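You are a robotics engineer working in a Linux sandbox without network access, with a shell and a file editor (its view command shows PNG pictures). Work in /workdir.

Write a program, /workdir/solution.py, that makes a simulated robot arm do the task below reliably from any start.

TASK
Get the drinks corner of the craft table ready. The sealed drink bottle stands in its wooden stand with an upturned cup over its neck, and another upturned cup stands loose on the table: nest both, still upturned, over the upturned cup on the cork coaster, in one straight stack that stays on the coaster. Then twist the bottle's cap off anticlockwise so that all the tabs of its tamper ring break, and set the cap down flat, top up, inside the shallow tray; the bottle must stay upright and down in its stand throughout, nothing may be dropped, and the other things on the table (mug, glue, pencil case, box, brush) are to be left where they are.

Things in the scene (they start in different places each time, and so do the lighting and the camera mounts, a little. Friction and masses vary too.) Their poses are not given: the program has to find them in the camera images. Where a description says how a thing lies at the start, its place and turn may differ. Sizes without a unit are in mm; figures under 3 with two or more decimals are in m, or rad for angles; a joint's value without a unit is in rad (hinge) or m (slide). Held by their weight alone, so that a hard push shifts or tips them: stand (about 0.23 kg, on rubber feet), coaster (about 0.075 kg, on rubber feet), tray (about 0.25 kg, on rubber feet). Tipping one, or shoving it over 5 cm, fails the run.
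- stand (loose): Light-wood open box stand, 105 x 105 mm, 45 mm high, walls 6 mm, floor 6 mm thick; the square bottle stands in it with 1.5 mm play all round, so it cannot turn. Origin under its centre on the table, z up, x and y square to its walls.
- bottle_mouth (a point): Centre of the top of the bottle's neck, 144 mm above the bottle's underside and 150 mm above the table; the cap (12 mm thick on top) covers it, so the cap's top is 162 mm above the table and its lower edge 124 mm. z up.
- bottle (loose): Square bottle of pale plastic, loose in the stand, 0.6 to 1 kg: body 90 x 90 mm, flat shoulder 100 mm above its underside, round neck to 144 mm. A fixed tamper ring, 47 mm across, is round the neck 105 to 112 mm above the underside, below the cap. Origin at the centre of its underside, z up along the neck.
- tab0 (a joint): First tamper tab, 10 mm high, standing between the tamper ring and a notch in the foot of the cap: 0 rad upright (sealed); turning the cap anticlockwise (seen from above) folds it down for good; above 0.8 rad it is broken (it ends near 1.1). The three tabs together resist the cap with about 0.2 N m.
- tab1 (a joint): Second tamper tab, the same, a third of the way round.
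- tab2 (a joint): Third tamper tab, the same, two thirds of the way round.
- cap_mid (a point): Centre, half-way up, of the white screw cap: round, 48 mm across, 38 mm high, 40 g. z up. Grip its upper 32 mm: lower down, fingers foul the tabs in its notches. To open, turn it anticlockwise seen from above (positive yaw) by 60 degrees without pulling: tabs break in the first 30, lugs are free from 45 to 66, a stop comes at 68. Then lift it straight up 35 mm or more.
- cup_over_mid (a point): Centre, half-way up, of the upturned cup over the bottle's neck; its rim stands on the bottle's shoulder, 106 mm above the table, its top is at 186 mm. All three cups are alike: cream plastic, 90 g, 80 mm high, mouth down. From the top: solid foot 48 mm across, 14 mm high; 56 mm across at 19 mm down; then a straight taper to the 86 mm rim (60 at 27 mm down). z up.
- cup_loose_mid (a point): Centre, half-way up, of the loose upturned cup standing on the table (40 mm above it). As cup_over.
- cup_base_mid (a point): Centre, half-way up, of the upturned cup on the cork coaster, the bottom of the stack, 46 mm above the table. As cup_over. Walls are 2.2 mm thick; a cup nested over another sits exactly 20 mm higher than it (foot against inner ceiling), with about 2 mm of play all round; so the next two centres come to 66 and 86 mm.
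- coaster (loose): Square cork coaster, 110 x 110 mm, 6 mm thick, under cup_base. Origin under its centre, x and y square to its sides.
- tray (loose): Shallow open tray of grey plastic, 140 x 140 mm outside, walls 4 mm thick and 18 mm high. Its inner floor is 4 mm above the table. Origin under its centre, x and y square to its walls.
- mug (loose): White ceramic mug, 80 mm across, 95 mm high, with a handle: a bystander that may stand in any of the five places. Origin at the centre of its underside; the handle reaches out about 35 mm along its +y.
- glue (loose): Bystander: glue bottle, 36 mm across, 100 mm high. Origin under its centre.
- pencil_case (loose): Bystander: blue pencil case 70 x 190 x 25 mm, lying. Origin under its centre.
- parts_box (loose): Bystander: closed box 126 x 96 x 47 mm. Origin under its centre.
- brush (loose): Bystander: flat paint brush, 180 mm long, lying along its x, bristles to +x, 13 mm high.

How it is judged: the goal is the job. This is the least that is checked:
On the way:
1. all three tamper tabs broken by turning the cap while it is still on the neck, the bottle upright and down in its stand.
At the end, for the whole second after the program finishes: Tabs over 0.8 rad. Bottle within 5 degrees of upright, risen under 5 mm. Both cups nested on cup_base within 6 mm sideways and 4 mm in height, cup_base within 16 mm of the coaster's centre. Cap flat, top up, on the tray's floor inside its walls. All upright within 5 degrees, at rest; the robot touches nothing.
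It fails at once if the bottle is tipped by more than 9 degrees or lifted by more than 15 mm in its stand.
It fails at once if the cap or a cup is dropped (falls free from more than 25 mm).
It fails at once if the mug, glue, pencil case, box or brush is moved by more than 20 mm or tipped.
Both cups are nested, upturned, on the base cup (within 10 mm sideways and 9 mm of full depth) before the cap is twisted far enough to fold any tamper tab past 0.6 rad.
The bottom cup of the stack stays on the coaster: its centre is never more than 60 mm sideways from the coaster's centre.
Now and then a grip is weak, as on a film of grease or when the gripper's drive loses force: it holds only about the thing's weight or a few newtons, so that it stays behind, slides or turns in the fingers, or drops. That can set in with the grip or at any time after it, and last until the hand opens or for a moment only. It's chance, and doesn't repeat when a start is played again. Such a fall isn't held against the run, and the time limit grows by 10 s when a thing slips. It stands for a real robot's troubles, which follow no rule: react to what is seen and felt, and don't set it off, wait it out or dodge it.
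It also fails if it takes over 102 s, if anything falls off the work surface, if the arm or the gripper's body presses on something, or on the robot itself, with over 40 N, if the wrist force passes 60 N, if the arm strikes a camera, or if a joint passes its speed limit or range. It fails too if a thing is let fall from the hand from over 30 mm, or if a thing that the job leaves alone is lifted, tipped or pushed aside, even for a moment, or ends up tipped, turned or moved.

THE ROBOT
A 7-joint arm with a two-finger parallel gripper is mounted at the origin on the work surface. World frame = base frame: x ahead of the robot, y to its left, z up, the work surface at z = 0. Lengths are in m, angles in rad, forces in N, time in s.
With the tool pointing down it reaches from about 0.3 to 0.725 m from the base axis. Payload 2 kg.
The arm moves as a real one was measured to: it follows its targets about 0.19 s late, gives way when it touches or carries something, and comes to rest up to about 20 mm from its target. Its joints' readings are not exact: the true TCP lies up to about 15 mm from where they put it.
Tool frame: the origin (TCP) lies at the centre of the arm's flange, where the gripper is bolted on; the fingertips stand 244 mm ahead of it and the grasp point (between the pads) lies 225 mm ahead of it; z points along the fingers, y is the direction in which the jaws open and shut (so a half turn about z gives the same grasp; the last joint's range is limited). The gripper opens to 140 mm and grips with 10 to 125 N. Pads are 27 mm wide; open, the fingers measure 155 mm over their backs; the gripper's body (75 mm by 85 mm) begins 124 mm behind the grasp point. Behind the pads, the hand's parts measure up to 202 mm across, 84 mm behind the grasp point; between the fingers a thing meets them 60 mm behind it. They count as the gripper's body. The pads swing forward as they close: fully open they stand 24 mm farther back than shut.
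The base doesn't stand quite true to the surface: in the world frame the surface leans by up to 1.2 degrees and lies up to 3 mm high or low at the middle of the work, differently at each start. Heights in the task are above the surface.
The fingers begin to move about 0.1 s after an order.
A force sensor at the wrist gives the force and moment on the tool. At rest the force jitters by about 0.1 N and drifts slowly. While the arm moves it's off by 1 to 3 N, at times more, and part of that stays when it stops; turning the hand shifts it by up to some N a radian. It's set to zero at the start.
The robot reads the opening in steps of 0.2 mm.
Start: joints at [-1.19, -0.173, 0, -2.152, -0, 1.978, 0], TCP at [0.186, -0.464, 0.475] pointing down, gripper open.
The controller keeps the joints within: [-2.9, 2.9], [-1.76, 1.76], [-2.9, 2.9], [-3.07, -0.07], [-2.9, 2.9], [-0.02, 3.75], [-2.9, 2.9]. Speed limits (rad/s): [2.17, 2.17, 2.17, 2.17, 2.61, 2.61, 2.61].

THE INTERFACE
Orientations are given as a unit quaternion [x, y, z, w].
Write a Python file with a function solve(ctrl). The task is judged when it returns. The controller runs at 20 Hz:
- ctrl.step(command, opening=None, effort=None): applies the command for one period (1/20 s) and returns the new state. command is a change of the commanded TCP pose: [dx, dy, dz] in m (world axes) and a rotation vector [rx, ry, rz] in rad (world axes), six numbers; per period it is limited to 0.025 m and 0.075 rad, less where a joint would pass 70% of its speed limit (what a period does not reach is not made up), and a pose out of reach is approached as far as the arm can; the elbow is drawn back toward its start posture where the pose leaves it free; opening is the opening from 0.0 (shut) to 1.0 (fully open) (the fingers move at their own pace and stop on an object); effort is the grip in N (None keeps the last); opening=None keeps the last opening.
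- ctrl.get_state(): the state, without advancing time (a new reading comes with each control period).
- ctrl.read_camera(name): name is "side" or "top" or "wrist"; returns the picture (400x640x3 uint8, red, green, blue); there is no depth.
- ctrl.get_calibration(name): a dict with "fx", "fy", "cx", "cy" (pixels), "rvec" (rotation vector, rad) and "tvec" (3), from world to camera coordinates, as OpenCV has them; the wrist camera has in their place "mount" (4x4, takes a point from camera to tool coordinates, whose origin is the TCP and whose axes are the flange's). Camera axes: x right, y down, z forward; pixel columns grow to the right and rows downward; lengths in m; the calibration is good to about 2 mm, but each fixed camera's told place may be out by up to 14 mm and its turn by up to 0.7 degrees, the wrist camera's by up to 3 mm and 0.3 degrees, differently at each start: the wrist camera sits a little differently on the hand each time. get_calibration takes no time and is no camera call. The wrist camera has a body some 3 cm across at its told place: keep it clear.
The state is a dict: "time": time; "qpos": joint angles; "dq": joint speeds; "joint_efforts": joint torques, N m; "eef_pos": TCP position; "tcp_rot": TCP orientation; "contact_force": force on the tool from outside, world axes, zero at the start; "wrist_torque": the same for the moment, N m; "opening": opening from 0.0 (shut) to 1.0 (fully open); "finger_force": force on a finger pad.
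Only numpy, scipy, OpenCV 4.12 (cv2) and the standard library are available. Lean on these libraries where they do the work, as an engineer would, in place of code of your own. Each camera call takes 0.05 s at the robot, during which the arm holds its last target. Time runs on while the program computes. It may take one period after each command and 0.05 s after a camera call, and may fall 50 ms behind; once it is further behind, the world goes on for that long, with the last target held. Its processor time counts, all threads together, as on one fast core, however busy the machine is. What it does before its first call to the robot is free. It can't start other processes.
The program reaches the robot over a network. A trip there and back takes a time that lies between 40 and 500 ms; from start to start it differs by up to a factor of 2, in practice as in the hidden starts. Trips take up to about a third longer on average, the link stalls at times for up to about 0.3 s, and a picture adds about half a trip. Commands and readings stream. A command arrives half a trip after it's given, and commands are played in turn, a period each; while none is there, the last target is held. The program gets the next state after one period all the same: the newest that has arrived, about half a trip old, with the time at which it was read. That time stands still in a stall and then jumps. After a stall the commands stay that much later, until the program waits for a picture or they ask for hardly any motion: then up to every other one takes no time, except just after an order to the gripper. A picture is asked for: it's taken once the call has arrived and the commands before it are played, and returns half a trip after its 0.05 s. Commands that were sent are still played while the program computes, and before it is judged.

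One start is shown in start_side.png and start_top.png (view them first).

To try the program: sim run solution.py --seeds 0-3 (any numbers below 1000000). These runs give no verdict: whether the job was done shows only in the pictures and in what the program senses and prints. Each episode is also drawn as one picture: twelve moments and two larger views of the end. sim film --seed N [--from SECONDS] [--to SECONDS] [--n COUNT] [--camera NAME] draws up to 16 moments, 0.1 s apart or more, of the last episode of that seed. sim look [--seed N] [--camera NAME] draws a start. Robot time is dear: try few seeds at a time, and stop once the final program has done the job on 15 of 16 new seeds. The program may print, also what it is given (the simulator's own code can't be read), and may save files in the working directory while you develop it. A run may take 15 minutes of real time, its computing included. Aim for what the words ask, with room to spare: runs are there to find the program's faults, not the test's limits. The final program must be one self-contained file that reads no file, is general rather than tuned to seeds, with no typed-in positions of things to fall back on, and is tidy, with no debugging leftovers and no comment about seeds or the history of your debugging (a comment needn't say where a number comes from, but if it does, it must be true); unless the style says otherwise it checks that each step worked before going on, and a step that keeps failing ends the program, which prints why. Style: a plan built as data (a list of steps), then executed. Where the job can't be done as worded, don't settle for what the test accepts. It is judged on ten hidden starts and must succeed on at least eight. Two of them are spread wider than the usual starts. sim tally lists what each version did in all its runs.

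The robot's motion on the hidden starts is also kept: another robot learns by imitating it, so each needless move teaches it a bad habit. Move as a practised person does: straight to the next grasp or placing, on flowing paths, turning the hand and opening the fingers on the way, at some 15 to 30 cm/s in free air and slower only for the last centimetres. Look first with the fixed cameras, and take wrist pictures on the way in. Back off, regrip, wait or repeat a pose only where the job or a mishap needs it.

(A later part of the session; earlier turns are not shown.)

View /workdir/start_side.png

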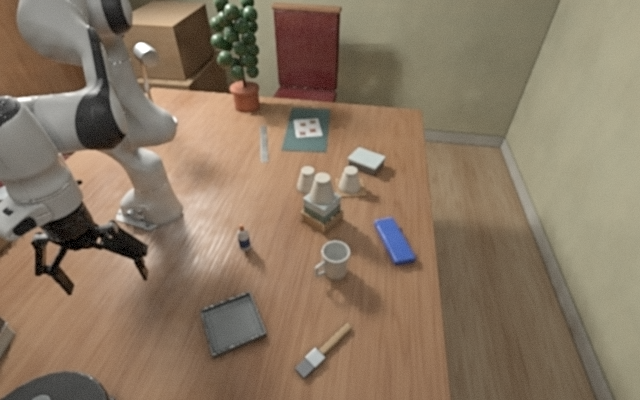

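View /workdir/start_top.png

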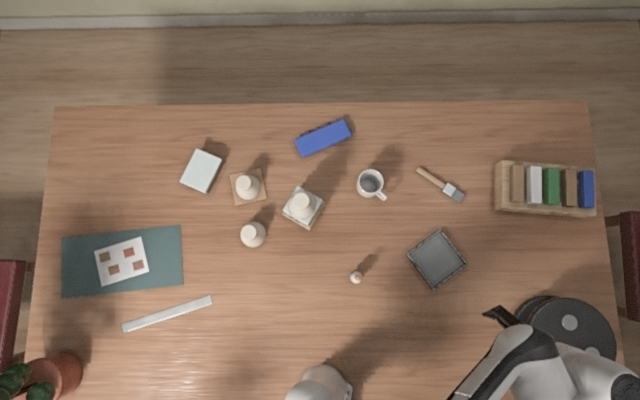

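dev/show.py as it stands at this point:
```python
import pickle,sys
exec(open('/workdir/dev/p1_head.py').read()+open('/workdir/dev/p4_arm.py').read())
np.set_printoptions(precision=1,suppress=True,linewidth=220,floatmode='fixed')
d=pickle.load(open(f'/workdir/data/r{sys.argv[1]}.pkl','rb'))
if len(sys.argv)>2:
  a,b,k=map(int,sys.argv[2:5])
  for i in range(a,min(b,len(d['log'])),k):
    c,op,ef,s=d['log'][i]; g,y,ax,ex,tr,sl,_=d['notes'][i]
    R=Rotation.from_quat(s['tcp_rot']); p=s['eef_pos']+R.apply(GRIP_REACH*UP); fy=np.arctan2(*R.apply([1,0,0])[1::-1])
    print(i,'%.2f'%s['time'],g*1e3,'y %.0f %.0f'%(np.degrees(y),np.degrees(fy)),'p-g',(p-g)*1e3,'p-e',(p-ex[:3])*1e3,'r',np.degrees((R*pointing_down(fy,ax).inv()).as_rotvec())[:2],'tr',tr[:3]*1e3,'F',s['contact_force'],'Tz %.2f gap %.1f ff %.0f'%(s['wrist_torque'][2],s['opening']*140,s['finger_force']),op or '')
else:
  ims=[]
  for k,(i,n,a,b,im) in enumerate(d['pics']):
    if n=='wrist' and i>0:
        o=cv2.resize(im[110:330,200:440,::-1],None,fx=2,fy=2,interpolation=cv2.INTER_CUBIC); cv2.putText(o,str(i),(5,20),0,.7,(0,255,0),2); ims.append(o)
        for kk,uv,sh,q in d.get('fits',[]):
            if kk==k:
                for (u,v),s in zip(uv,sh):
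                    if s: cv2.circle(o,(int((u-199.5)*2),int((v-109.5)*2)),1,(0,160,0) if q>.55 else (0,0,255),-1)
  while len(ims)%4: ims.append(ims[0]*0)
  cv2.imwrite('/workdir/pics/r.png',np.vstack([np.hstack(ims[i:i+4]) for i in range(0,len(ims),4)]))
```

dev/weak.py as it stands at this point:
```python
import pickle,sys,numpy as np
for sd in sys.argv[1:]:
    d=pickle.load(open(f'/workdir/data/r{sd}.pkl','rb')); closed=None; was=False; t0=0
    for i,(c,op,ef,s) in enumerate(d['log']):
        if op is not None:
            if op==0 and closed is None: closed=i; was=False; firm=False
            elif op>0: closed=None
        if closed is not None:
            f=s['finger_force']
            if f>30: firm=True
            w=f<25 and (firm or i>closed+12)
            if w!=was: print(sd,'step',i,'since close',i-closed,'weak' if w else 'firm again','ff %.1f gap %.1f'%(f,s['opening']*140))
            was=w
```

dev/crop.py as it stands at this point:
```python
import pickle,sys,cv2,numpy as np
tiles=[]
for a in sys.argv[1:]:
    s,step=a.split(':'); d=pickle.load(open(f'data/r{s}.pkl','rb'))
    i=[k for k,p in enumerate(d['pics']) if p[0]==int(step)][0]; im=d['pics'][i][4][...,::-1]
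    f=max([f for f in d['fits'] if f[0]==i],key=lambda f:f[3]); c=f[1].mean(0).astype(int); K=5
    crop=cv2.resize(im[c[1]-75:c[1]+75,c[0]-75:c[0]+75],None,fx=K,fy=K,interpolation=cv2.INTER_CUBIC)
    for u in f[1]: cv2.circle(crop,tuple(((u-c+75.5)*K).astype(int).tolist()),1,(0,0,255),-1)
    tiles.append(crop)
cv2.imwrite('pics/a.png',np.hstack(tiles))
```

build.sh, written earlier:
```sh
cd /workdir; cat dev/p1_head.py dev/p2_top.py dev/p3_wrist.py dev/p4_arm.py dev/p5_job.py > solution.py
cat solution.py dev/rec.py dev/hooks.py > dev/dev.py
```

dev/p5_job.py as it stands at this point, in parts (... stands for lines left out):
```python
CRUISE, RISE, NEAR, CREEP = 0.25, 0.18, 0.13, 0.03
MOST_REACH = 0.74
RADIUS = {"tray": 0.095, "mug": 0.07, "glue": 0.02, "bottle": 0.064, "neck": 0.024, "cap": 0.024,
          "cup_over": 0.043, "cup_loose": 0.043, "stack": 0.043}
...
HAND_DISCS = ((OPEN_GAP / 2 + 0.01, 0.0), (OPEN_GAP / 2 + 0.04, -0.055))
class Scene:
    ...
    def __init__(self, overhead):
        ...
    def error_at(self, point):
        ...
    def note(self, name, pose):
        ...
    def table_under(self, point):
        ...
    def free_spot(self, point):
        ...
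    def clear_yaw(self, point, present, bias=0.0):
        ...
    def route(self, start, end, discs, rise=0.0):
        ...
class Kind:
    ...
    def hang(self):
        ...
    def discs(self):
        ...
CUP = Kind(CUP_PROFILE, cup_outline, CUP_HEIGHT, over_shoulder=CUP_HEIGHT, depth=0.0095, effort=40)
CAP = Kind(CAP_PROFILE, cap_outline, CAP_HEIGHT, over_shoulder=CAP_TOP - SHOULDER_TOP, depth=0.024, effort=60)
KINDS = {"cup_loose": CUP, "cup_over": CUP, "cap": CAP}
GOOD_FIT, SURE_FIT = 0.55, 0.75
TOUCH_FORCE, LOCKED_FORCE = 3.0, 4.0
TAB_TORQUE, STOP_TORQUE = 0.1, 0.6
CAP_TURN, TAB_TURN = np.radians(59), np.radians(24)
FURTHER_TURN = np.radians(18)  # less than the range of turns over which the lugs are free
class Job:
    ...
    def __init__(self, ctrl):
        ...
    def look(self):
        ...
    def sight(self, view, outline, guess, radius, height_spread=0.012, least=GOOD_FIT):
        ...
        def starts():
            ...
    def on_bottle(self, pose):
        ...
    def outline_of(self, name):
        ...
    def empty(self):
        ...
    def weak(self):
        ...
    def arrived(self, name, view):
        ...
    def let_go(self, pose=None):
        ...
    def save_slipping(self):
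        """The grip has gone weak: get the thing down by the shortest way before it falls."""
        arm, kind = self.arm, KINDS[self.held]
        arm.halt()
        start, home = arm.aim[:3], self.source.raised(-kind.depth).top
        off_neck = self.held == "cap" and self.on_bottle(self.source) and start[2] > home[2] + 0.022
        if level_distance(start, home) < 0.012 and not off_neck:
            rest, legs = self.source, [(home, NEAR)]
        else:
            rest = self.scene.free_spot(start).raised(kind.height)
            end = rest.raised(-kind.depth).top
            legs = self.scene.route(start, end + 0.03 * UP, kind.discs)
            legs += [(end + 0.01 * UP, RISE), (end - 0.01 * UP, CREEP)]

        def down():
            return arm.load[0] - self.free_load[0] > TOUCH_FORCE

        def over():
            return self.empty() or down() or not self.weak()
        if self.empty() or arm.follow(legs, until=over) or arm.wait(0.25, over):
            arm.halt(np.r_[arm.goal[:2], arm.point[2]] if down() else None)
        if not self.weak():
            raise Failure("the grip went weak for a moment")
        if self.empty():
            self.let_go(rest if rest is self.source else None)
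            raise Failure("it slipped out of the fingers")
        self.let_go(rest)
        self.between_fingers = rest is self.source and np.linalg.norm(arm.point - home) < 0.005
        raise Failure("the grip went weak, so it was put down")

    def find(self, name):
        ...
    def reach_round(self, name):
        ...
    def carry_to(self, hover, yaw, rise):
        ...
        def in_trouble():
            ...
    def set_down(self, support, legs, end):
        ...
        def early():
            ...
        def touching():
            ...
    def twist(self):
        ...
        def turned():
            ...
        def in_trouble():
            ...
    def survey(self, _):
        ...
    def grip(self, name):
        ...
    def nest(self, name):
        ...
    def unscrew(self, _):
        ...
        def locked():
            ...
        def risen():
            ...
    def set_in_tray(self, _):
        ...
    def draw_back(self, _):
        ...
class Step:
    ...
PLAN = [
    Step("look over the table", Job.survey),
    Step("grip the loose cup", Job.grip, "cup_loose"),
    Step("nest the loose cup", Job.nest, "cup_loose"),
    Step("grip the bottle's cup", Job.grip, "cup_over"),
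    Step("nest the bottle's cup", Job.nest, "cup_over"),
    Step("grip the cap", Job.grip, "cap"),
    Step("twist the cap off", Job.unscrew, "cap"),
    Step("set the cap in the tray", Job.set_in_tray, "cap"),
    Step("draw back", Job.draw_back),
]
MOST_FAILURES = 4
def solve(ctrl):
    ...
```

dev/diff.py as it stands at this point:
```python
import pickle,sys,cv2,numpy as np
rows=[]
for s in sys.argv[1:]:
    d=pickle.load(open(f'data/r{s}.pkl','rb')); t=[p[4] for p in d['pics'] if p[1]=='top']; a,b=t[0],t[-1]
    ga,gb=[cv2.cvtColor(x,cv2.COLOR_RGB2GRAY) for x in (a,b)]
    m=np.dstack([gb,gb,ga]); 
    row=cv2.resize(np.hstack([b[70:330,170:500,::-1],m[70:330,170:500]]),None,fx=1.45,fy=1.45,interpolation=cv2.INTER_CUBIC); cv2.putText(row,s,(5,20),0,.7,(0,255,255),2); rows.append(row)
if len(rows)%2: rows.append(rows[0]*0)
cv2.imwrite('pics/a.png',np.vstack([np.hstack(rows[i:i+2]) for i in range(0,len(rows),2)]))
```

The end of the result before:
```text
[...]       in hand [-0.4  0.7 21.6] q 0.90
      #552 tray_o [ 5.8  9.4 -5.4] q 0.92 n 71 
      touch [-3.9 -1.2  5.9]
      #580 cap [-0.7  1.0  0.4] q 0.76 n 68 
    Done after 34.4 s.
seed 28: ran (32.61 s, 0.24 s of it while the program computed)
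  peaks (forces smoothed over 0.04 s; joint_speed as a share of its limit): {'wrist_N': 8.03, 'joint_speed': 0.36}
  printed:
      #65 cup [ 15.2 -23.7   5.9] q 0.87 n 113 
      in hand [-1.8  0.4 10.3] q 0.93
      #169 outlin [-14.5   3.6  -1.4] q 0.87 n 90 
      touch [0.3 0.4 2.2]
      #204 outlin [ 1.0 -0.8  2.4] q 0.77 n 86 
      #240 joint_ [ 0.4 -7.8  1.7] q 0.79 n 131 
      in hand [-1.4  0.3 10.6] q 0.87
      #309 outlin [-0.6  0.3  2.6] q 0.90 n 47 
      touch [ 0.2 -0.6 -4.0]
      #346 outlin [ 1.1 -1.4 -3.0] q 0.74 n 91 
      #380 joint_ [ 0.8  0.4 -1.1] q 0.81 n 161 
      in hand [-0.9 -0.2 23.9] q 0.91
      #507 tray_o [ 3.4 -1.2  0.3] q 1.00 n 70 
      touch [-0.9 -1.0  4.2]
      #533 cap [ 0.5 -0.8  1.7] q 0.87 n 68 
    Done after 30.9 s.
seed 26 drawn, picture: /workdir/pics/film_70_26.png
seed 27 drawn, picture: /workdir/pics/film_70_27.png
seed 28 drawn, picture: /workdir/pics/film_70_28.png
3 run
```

```bash
cd /workdir && python3 dev/show.py 27 66 178 2 | cut -c1-210
```

```text
66 4.29 [ 517.6 -196.0   73.6] y -60 -60 p-g [ 2.4  0.4 23.1] p-e [ 2.2 -0.4  7.8] r [0.3 0.2] tr [-0.8  0.2 -1.0] F [-0.9 -0.1 -0.2] Tz -0.01 gap 82.1 ff 0 
68 4.42 [ 517.6 -196.0   73.5] y -60 -60 p-g [ 1.2 -1.0 12.8] p-e [ 1.2 -1.3  4.6] r [ 0.2 -0.0] tr [-0.8  0.3 -1.0] F [ 0.2  0.9 -0.4] Tz 0.00 gap 82.1 ff 0 
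70 4.50 [ 517.6 -196.0   73.5] y -60 -60 p-g [ 0.9 -1.1  7.3] p-e [ 0.9 -1.3  3.8] r [ 0.1 -0.1] tr [-0.9  0.3 -1.0] F [-0.2  0.4 -0.0] Tz 0.01 gap 82.1 ff 0 
72 4.50 [ 517.6 -196.0   73.5] y -60 -60 p-g [ 0.9 -1.1  7.3] p-e [ 0.9 -1.2  6.0] r [ 0.1 -0.1] tr [-0.9  0.4 -1.0] F [-0.2  0.4 -0.0] Tz 0.01 gap 82.1 ff 0 
74 4.72 [ 517.6 -196.0   73.5] y -60 -60 p-g [ 0.8 -0.1  0.8] p-e [ 0.8 -0.1  0.3] r [ 0.1 -0.2] tr [-0.9  0.4 -1.0] F [ 0.0  0.3 -0.5] Tz 0.00 gap 82.1 ff 0 
76 4.82 [ 517.6 -196.0   73.5] y -60 -60 p-g [1.1 0.2 0.7] p-e [1.1 0.2 0.5] r [ 0.1 -0.3] tr [-0.9  0.4 -1.0] F [-0.1  0.3  0.0] Tz 0.01 gap 82.1 ff 0 
78 4.91 [ 517.6 -196.0   73.5] y -60 -60 p-g [1.4 0.2 0.7] p-e [1.4 0.2 0.6] r [ 0.0 -0.3] tr [-0.9  0.4 -1.0] F [0.2 0.3 0.2] Tz -0.00 gap 82.1 ff 0 
80 5.02 [ 517.6 -196.0   73.5] y -60 -60 p-g [ 1.3 -0.0  0.6] p-e [ 1.3 -0.0  0.6] r [-0.0 -0.3] tr [-0.9  0.4 -1.0] F [0.0 0.3 0.3] Tz 0.00 gap 82.1 ff 0 
82 5.09 [ 517.6 -196.0   73.5] y -60 -60 p-g [ 1.3 -0.2  0.6] p-e [ 1.3 -0.2  0.5] r [-0.0 -0.3] tr [-0.9  0.4 -1.0] F [-0.0  0.1  0.0] Tz -0.00 gap 65.9 ff 0 
84 5.21 [ 517.6 -196.0   73.5] y -60 -60 p-g [ 1.9 -0.6  1.3] p-e [ 1.9 -0.6  1.3] r [-0.1 -0.4] tr [-0.9  0.4 -1.0] F [0.2 0.2 0.4] Tz -0.01 gap 45.1 ff 40 
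86 5.31 [ 517.6 -196.0   74.4] y -60 -60 p-g [ 1.5 -0.7  0.1] p-e [ 1.5 -0.7  1.1] r [-0.2 -0.3] tr [-0.9  0.4 -1.0] F [-0.0  1.0  1.0] Tz -0.00 gap 45.1 ff 40 
88 5.42 [ 517.6 -196.0   80.0] y -59 -60 p-g [ 1.6 -0.7 -5.5] p-e [ 1.6 -0.7  1.0] r [-0.2 -0.3] tr [-0.9  0.4 -1.0] F [ 0.1  0.6 -0.2] Tz 0.01 gap 45.8 ff 31 
90 5.51 [ 517.6 -196.0   85.3] y -59 -60 p-g [  1.5  -0.8 -11.0] p-e [ 1.5 -0.8  0.8] r [-0.2 -0.3] tr [-0.9  0.4 -1.0] F [-0.3  0.6  0.4] Tz 0.01 gap 46.7 ff 15 
92 5.62 [ 517.6 -196.0   83.5] y -59 -60 p-g [ 1.5 -0.8 -9.2] p-e [ 1.5 -0.8 -0.6] r [-0.3 -0.3] tr [-1.0  0.4 -1.0] F [0.0 0.7 0.7] Tz 0.00 gap 46.7 ff 15 
94 5.72 [ 517.6 -196.0   79.3] y -59 -59 p-g [ 1.5 -0.8 -4.9] p-e [ 1.5 -0.8 -5.9] r [-0.3 -0.3] tr [-1.0  0.5 -1.0] F [-0.1  0.6 -0.7] Tz -0.01 gap 46.7 ff 15 
96 5.83 [ 517.6 -196.0   75.2] y -59 -59 p-g [ 0.7 -0.5  0.3] p-e [ 0.7 -0.5 -7.7] r [-0.2 -0.1] tr [-1.1  0.5 -1.0] F [-0.1  0.3 -1.6] Tz 0.01 gap 46.7 ff 14 
98 5.92 [ 517.6 -196.0   73.6] y -59 -59 p-g [ 1.7 -1.3  4.7] p-e [ 1.7 -1.3 -4.4] r [-0.2 -0.3] tr [-1.1  0.5 -1.0] F [-0.0  0.3 -0.6] Tz 0.00 gap 46.7 ff 13 
100 6.00 [ 517.6 -196.0   73.5] y -59 -59 p-g [ 2.2 -1.5  5.5] p-e [ 2.2 -1.5 -0.6] r [-0.3 -0.4] tr [-1.2  0.6 -1.0] F [-0.0  0.8 -0.1] Tz 0.00 gap 46.7 ff 12 
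102 6.07 [ 517.6 -196.0   73.5] y -59 -59 p-g [ 2.2 -1.5  5.5] p-e [ 2.2 -1.5  2.6] r [-0.3 -0.4] tr [-1.3  0.6 -1.0] F [0.3 0.6 0.2] Tz -0.01 gap 46.7 ff 12 
104 6.22 [ 517.6 -196.0   73.5] y -59 -59 p-g [ 2.2 -1.5  5.4] p-e [ 2.2 -1.5  4.3] r [-0.4 -0.4] tr [-1.4  0.7 -1.0] F [0.2 0.6 1.5] Tz -0.01 gap 46.7 ff 14 0.5857142857142856
106 6.32 [ 517.6 -196.0   73.5] y -59 -59 p-g [ 2.3 -1.5  5.1] p-e [ 2.3 -1.5  4.8] r [-0.4 -0.4] tr [-1.4  0.7 -1.0] F [0.2 0.5 1.4] Tz -0.00 gap 46.7 ff 15 
108 6.42 [ 517.6 -196.0   73.5] y -59 -59 p-g [ 2.2 -1.5  4.9] p-e [ 2.2 -1.5  4.8] r [-0.4 -0.4] tr [-1.4  0.7 -1.0] F [0.2 0.5 1.4] Tz -0.01 gap 46.7 ff 15 
110 6.52 [ 517.6 -196.0   73.5] y -59 -59 p-g [ 2.2 -1.4  4.9] p-e [ 2.2 -1.4  4.8] r [-0.3 -0.4] tr [-1.4  0.7 -1.0] F [0.3 0.6 1.5] Tz 0.00 gap 46.7 ff 15 
112 6.62 [ 517.6 -196.0   73.5] y -59 -59 p-g [ 1.3 -1.2  4.1] p-e [ 1.3 -1.2  4.1] r [-0.3 -0.3] tr [-1.4  0.7 -1.0] F [-0.3  0.6  0.1] Tz 0.01 gap 69.1 ff 0 
114 7.08 [ 517.6 -196.0   73.5] y -59 -59 p-g [-0.3 -0.6  2.5] p-e [-0.3 -0.6  2.6] r [-0.2 -0.1] tr [-1.4  0.7 -1.0] F [-0.2  0.5 -0.2] Tz 0.00 gap 82.1 ff 0 
116 7.21 [ 517.8 -195.7   73.6] y -59 -59 p-g [-0.4 -1.0  2.4] p-e [-0.2 -0.6  2.5] r [-0.3 -0.1] tr [-1.4  0.7 -1.0] F [-0.2  0.4 -0.0] Tz 0.00 gap 82.1 ff 0 
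118 7.29 [ 518.1 -195.0   73.9] y -59 -59 p-g [-0.7 -1.6  2.1] p-e [-0.2 -0.6  2.6] r [-0.3 -0.1] tr [-1.4  0.7 -1.0] F [-0.1  0.5  0.0] Tz -0.00 gap 82.1 ff 0 
120 7.39 [ 518.3 -194.4   74.1] y -59 -59 p-g [-0.9 -2.2  1.9] p-e [-0.3 -0.7  2.5] r [-0.3 -0.0] tr [-1.4  0.7 -1.0] F [-0.1  0.3 -0.0] Tz -0.00 gap 82.1 ff 0 
122 7.50 [ 518.4 -194.3   74.2] y -59 -59 p-g [-0.9 -2.2  1.8] p-e [-0.3 -0.8  2.4] r [-0.3 -0.1] tr [-1.4  0.7 -1.0] F [-0.2  0.3 -0.2] Tz 0.00 gap 82.1 ff 0 
124 7.55 [ 518.4 -194.3   74.2] y -59 -59 p-g [-0.7 -2.0  1.8] p-e [-0.4 -1.2  2.2] r [-0.3 -0.1] tr [-1.4  0.7 -1.0] F [0.0 0.4 0.0] Tz -0.00 gap 82.1 ff 0 
126 7.70 [ 518.4 -194.3   74.2] y -59 -59 p-g [-0.3 -1.2  1.8] p-e [-0.1 -0.8  1.9] r [-0.2 -0.1] tr [-1.4  0.7 -1.0] F [ 0.0  0.5 -0.1] Tz 0.01 gap 82.1 ff 0 
128 7.78 [ 518.4 -194.3   74.2] y -59 -59 p-g [-0.1 -0.9  1.8] p-e [-0.0 -0.7  1.8] r [-0.2 -0.1] tr [-1.4  0.7 -1.0] F [-0.2  0.4 -0.4] Tz 0.00 gap 70.0 ff 0 
130 7.78 [ 518.4 -194.3   74.2] y -59 -59 p-g [-0.1 -0.9  1.8] p-e [-0.1 -0.8  1.8] r [-0.2 -0.1] tr [-1.4  0.7 -1.0] F [-0.2  0.4 -0.4] Tz 0.00 gap 70.0 ff 0 
132 8.00 [ 518.4 -194.3   74.4] y -59 -59 p-g [ 0.0 -0.6  2.1] p-e [ 0.0 -0.6  2.3] r [-0.2 -0.2] tr [-1.4  0.7 -1.0] F [-0.3  0.4 -0.5] Tz -0.00 gap 45.1 ff 40 
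134 8.10 [ 518.4 -194.3   77.1] y -59 -59 p-g [ 0.0 -0.6 -0.8] p-e [ 0.0 -0.6  2.2] r [-0.3 -0.2] tr [-1.4  0.7 -1.0] F [-0.0  0.3  0.5] Tz 0.00 gap 45.1 ff 40 
136 8.18 [ 518.4 -194.3   80.6] y -58 -59 p-g [-0.2 -0.5 -4.4] p-e [-0.2 -0.5  2.0] r [-0.2 -0.2] tr [-1.4  0.7 -1.0] F [-0.2  0.3  0.4] Tz 0.00 gap 47.4 ff 6 
138 8.26 [ 518.4 -194.3   79.3] y -58 -59 p-g [-0.2 -0.5 -3.1] p-e [-0.2 -0.5  1.5] r [-0.2 -0.2] tr [-1.4  0.7 -1.0] F [-0.1  0.3  0.2] Tz 0.00 gap 47.7 ff 3 
140 8.40 [ 518.4 -194.3   76.8] y -58 -59 p-g [-0.2 -0.5 -0.7] p-e [-0.2 -0.5 -1.5] r [-0.2 -0.2] tr [-1.4  0.8 -1.0] F [-0.1  0.4  0.4] Tz -0.01 gap 47.7 ff 3 
142 8.47 [ 518.4 -194.3   74.8] y -58 -59 p-g [-0.2 -0.5  1.4] p-e [-0.2 -0.5 -3.2] r [-0.2 -0.2] tr [-1.4  0.8 -1.0] F [-0.0  0.2  0.2] Tz -0.01 gap 47.7 ff 3 
144 8.61 [ 518.4 -194.3   74.2] y -58 -59 p-g [ 0.5 -0.9  2.8] p-e [ 0.5 -0.9 -1.8] r [-0.3 -0.2] tr [-1.4  0.8 -1.0] F [-0.3  0.1 -0.1] Tz -0.00 gap 47.7 ff 3 
146 8.70 [ 518.4 -194.3   74.2] y -58 -58 p-g [ 0.6 -1.1  3.0] p-e [ 0.6 -1.1  0.1] r [-0.3 -0.3] tr [-1.4  0.8 -1.0] F [-0.8  0.3  0.0] Tz -0.00 gap 47.7 ff 3 
148 8.81 [ 518.4 -194.3   74.2] y -58 -58 p-g [ 0.6 -1.1  3.0] p-e [ 0.6 -1.1  1.7] r [-0.3 -0.3] tr [-1.4  0.8 -1.0] F [-0.6  0.1  0.1] Tz -0.00 gap 47.7 ff 3 
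150 8.86 [ 518.4 -194.3   74.2] y -58 -58 p-g [ 0.6 -1.1  3.0] p-e [ 0.6 -1.1  2.5] r [-0.3 -0.3] tr [-1.4  0.9 -1.0] F [-0.7  0.2  0.2] Tz -0.00 gap 47.7 ff 3 0.5857142857142856
152 9.00 [ 518.4 -194.3   74.2] y -58 -58 p-g [ 0.5 -1.0  2.7] p-e [ 0.5 -1.0  2.6] r [-0.2 -0.2] tr [-1.4  0.9 -1.0] F [-0.4 -0.1  0.1] Tz 0.00 gap 47.7 ff 3 
154 9.09 [ 518.4 -194.3   74.2] y -58 -58 p-g [ 0.5 -0.9  2.5] p-e [ 0.5 -0.9  2.5] r [-0.2 -0.2] tr [-1.4  0.9 -1.0] F [-0.1  0.2  0.2] Tz 0.00 gap 47.7 ff 3 
156 9.18 [ 518.4 -194.3   74.2] y -58 -58 p-g [ 0.4 -0.9  2.5] p-e [ 0.4 -0.9  2.5] r [-0.2 -0.2] tr [-1.4  0.9 -1.0] F [-0.2  0.0  0.2] Tz -0.00 gap 47.7 ff 3 
158 9.30 [ 518.4 -194.3   74.2] y -58 -58 p-g [ 0.4 -0.8  2.4] p-e [ 0.4 -0.8  2.4] r [-0.2 -0.2] tr [-1.4  0.9 -1.0] F [-0.4  0.2  0.2] Tz -0.00 gap 63.8 ff 0 
160 9.40 [ 518.4 -194.3   74.2] y -58 -58 p-g [ 0.4 -0.7  2.3] p-e [ 0.4 -0.7  2.3] r [-0.2 -0.2] tr [-1.4  0.9 -1.0] F [-0.2  0.1  0.2] Tz 0.00 gap 81.9 ff 0 
162 9.47 [ 518.4 -194.3   74.2] y -58 -58 p-g [ 0.4 -0.7  2.2] p-e [ 0.4 -0.7  2.2] r [-0.2 -0.2] tr [-1.4  0.9 -1.0] F [-0.2  0.0  0.2] Tz -0.00 gap 82.1 ff 0 
164 9.58 [ 518.4 -194.3   74.2] y -58 -58 p-g [ 0.4 -0.7  2.2] p-e [ 0.4 -0.7  2.2] r [-0.2 -0.2] tr [-1.4  0.9 -1.0] F [-0.1  0.0  0.3] Tz -0.01 gap 82.1 ff 0 
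166 9.66 [ 518.4 -194.3   74.2] y -58 -58 p-g [ 0.4 -0.7  2.2] p-e [ 0.4 -0.7  2.2] r [-0.2 -0.2] tr [-1.4  0.9 -1.0] F [-0.0 -0.2  0.3] Tz -0.00 gap 82.1 ff 0 
168 9.79 [ 518.4 -194.3   74.2] y -58 -58 p-g [ 0.4 -0.7  2.2] p-e [ 0.4 -0.7  2.2] r [-0.2 -0.2] tr [-1.4  0.9 -1.0] F [-0.2 -0.0  0.2] Tz -0.00 gap 55.4 ff 0 
170 9.89 [ 518.4 -194.3   74.4] y -58 -58 p-g [ 0.8 -0.8  2.4] p-e [ 0.8 -0.8  2.6] r [-0.2 -0.3] tr [-1.4  0.9 -1.0] F [-0.3  0.0  1.6] Tz -0.00 gap 45.1 ff 40 
172 10.00 [ 518.4 -194.3   77.1] y -58 -58 p-g [ 0.8 -0.9 -0.4] p-e [ 0.8 -0.9  2.6] r [-0.2 -0.3] tr [-1.4  0.9 -1.0] F [-0.3 -0.1  1.6] Tz -0.00 gap 45.1 ff 40 
174 10.10 [ 518.4 -194.3   86.1] y -58 -58 p-g [ 0.8 -0.8 -9.4] p-e [ 0.8 -0.8  2.6] r [-0.2 -0.3] tr [-1.4  0.9 -1.0] F [-0.1 -0.1  1.4] Tz -0.01 gap 45.1 ff 40 
176 10.18 [ 518.4 -194.3  101.3] y -57 -58 p-g [  0.8  -0.8 -24.6] p-e [ 0.8 -0.8  2.1] r [-0.2 -0.3] tr [-1.4  0.9 -1.0] F [-0.2  0.0  1.6] Tz -0.01 gap 45.1 ff 40
```

```bash
cd /workdir && python3 dev/weak.py 27 109; python3 dev/crop.py 27:49 27:207
```

```bash
cd /workdir && python3 dev/show.py 27
```

View /workdir/pics/r.png

```text
27 step 89 since close 15 weak ff 16.9 gap 46.7
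27 step 135 since close 13 weak ff 13.1 gap 47.0
27 step 190 since close 31 weak ff 19.9 gap 46.3
27 step 193 since close 34 firm again ff 43.7 gap 44.5
109 step 427 since close 54 weak ff 15.4 gap 47.0
```

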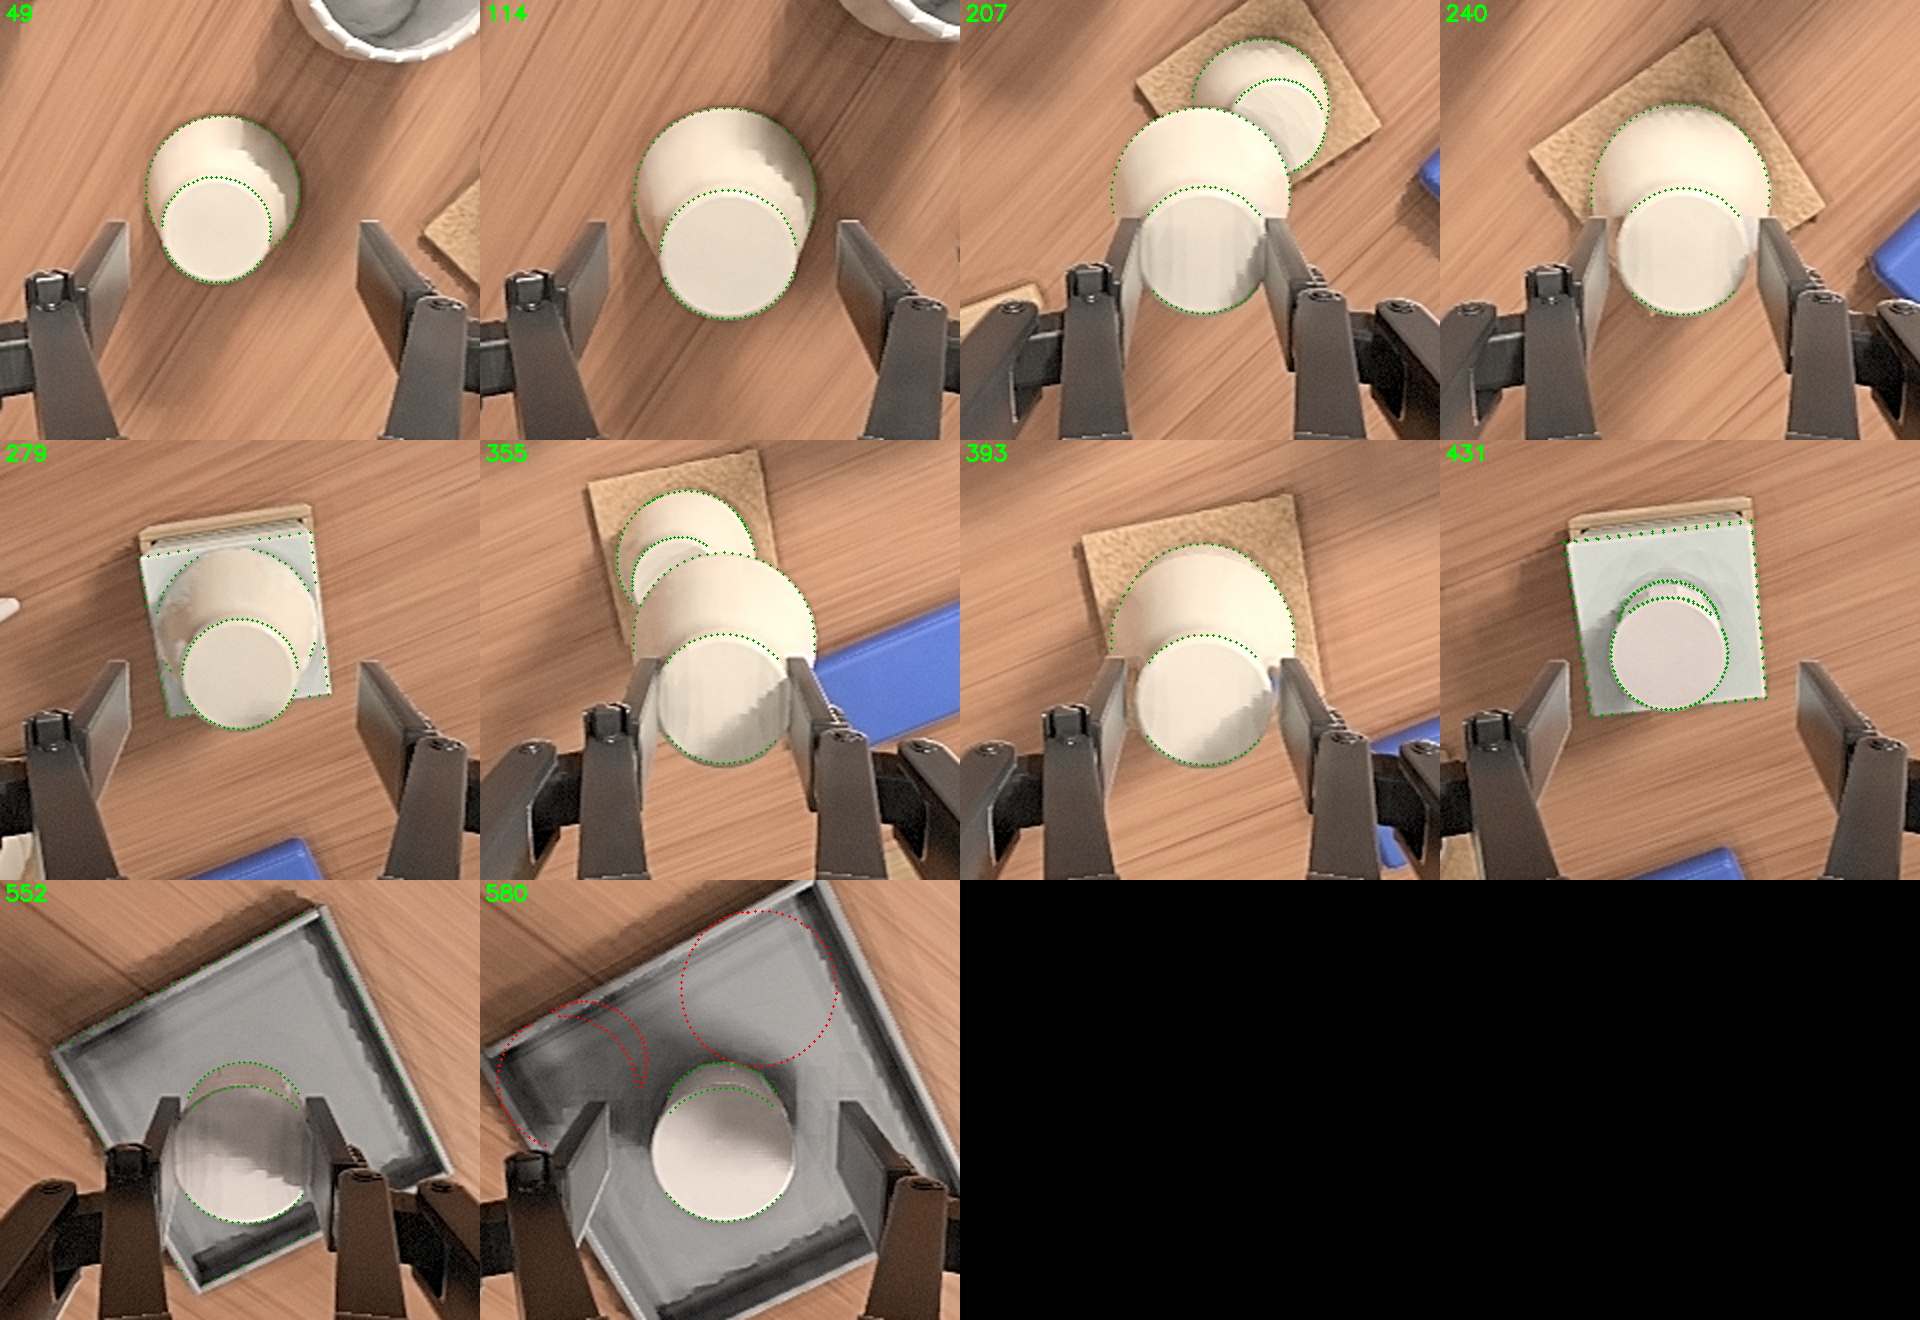

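```bash
cd /workdir && python3 - <<'E'
p='dev/p5_job.py'; s=open(p).read()
a="            rest, legs = self.source, [(home, NEAR)]\n"
assert a in s
s=s.replace(a,"            rest, legs = self.source, [(home - 0.002 * UP, NEAR)]  # friction stops the arm short\n")
open(p,'w').write(s)
E
bash dev/build.sh
cat > dev/ends.py <<'E'
import sys,glob,cv2,numpy as np
rows=[]
for s in sys.argv[1:]:
    f=max(glob.glob(f'pics/film_*_{s}.png'),key=lambda f:int(f.split('_')[1])); im=cv2.imread(f)
    side=np.vstack([im[:225,:300],im[450:675,900:]])
    row=np.hstack([side,im[675:1125,80:520],im[675:1125,700:1100]]).copy(); cv2.putText(row,s,(310,30),0,.9,(0,255,255),2); rows.append(row)
if len(rows)%2: rows.append(rows[0]*0)
cv2.imwrite('pics/a.png',np.vstack([np.hstack(rows[i:i+2]) for i in range(0,len(rows),2)]))
E
python3 dev/ends.py 104 105 106 107 108
```

View /workdir/pics/a.png

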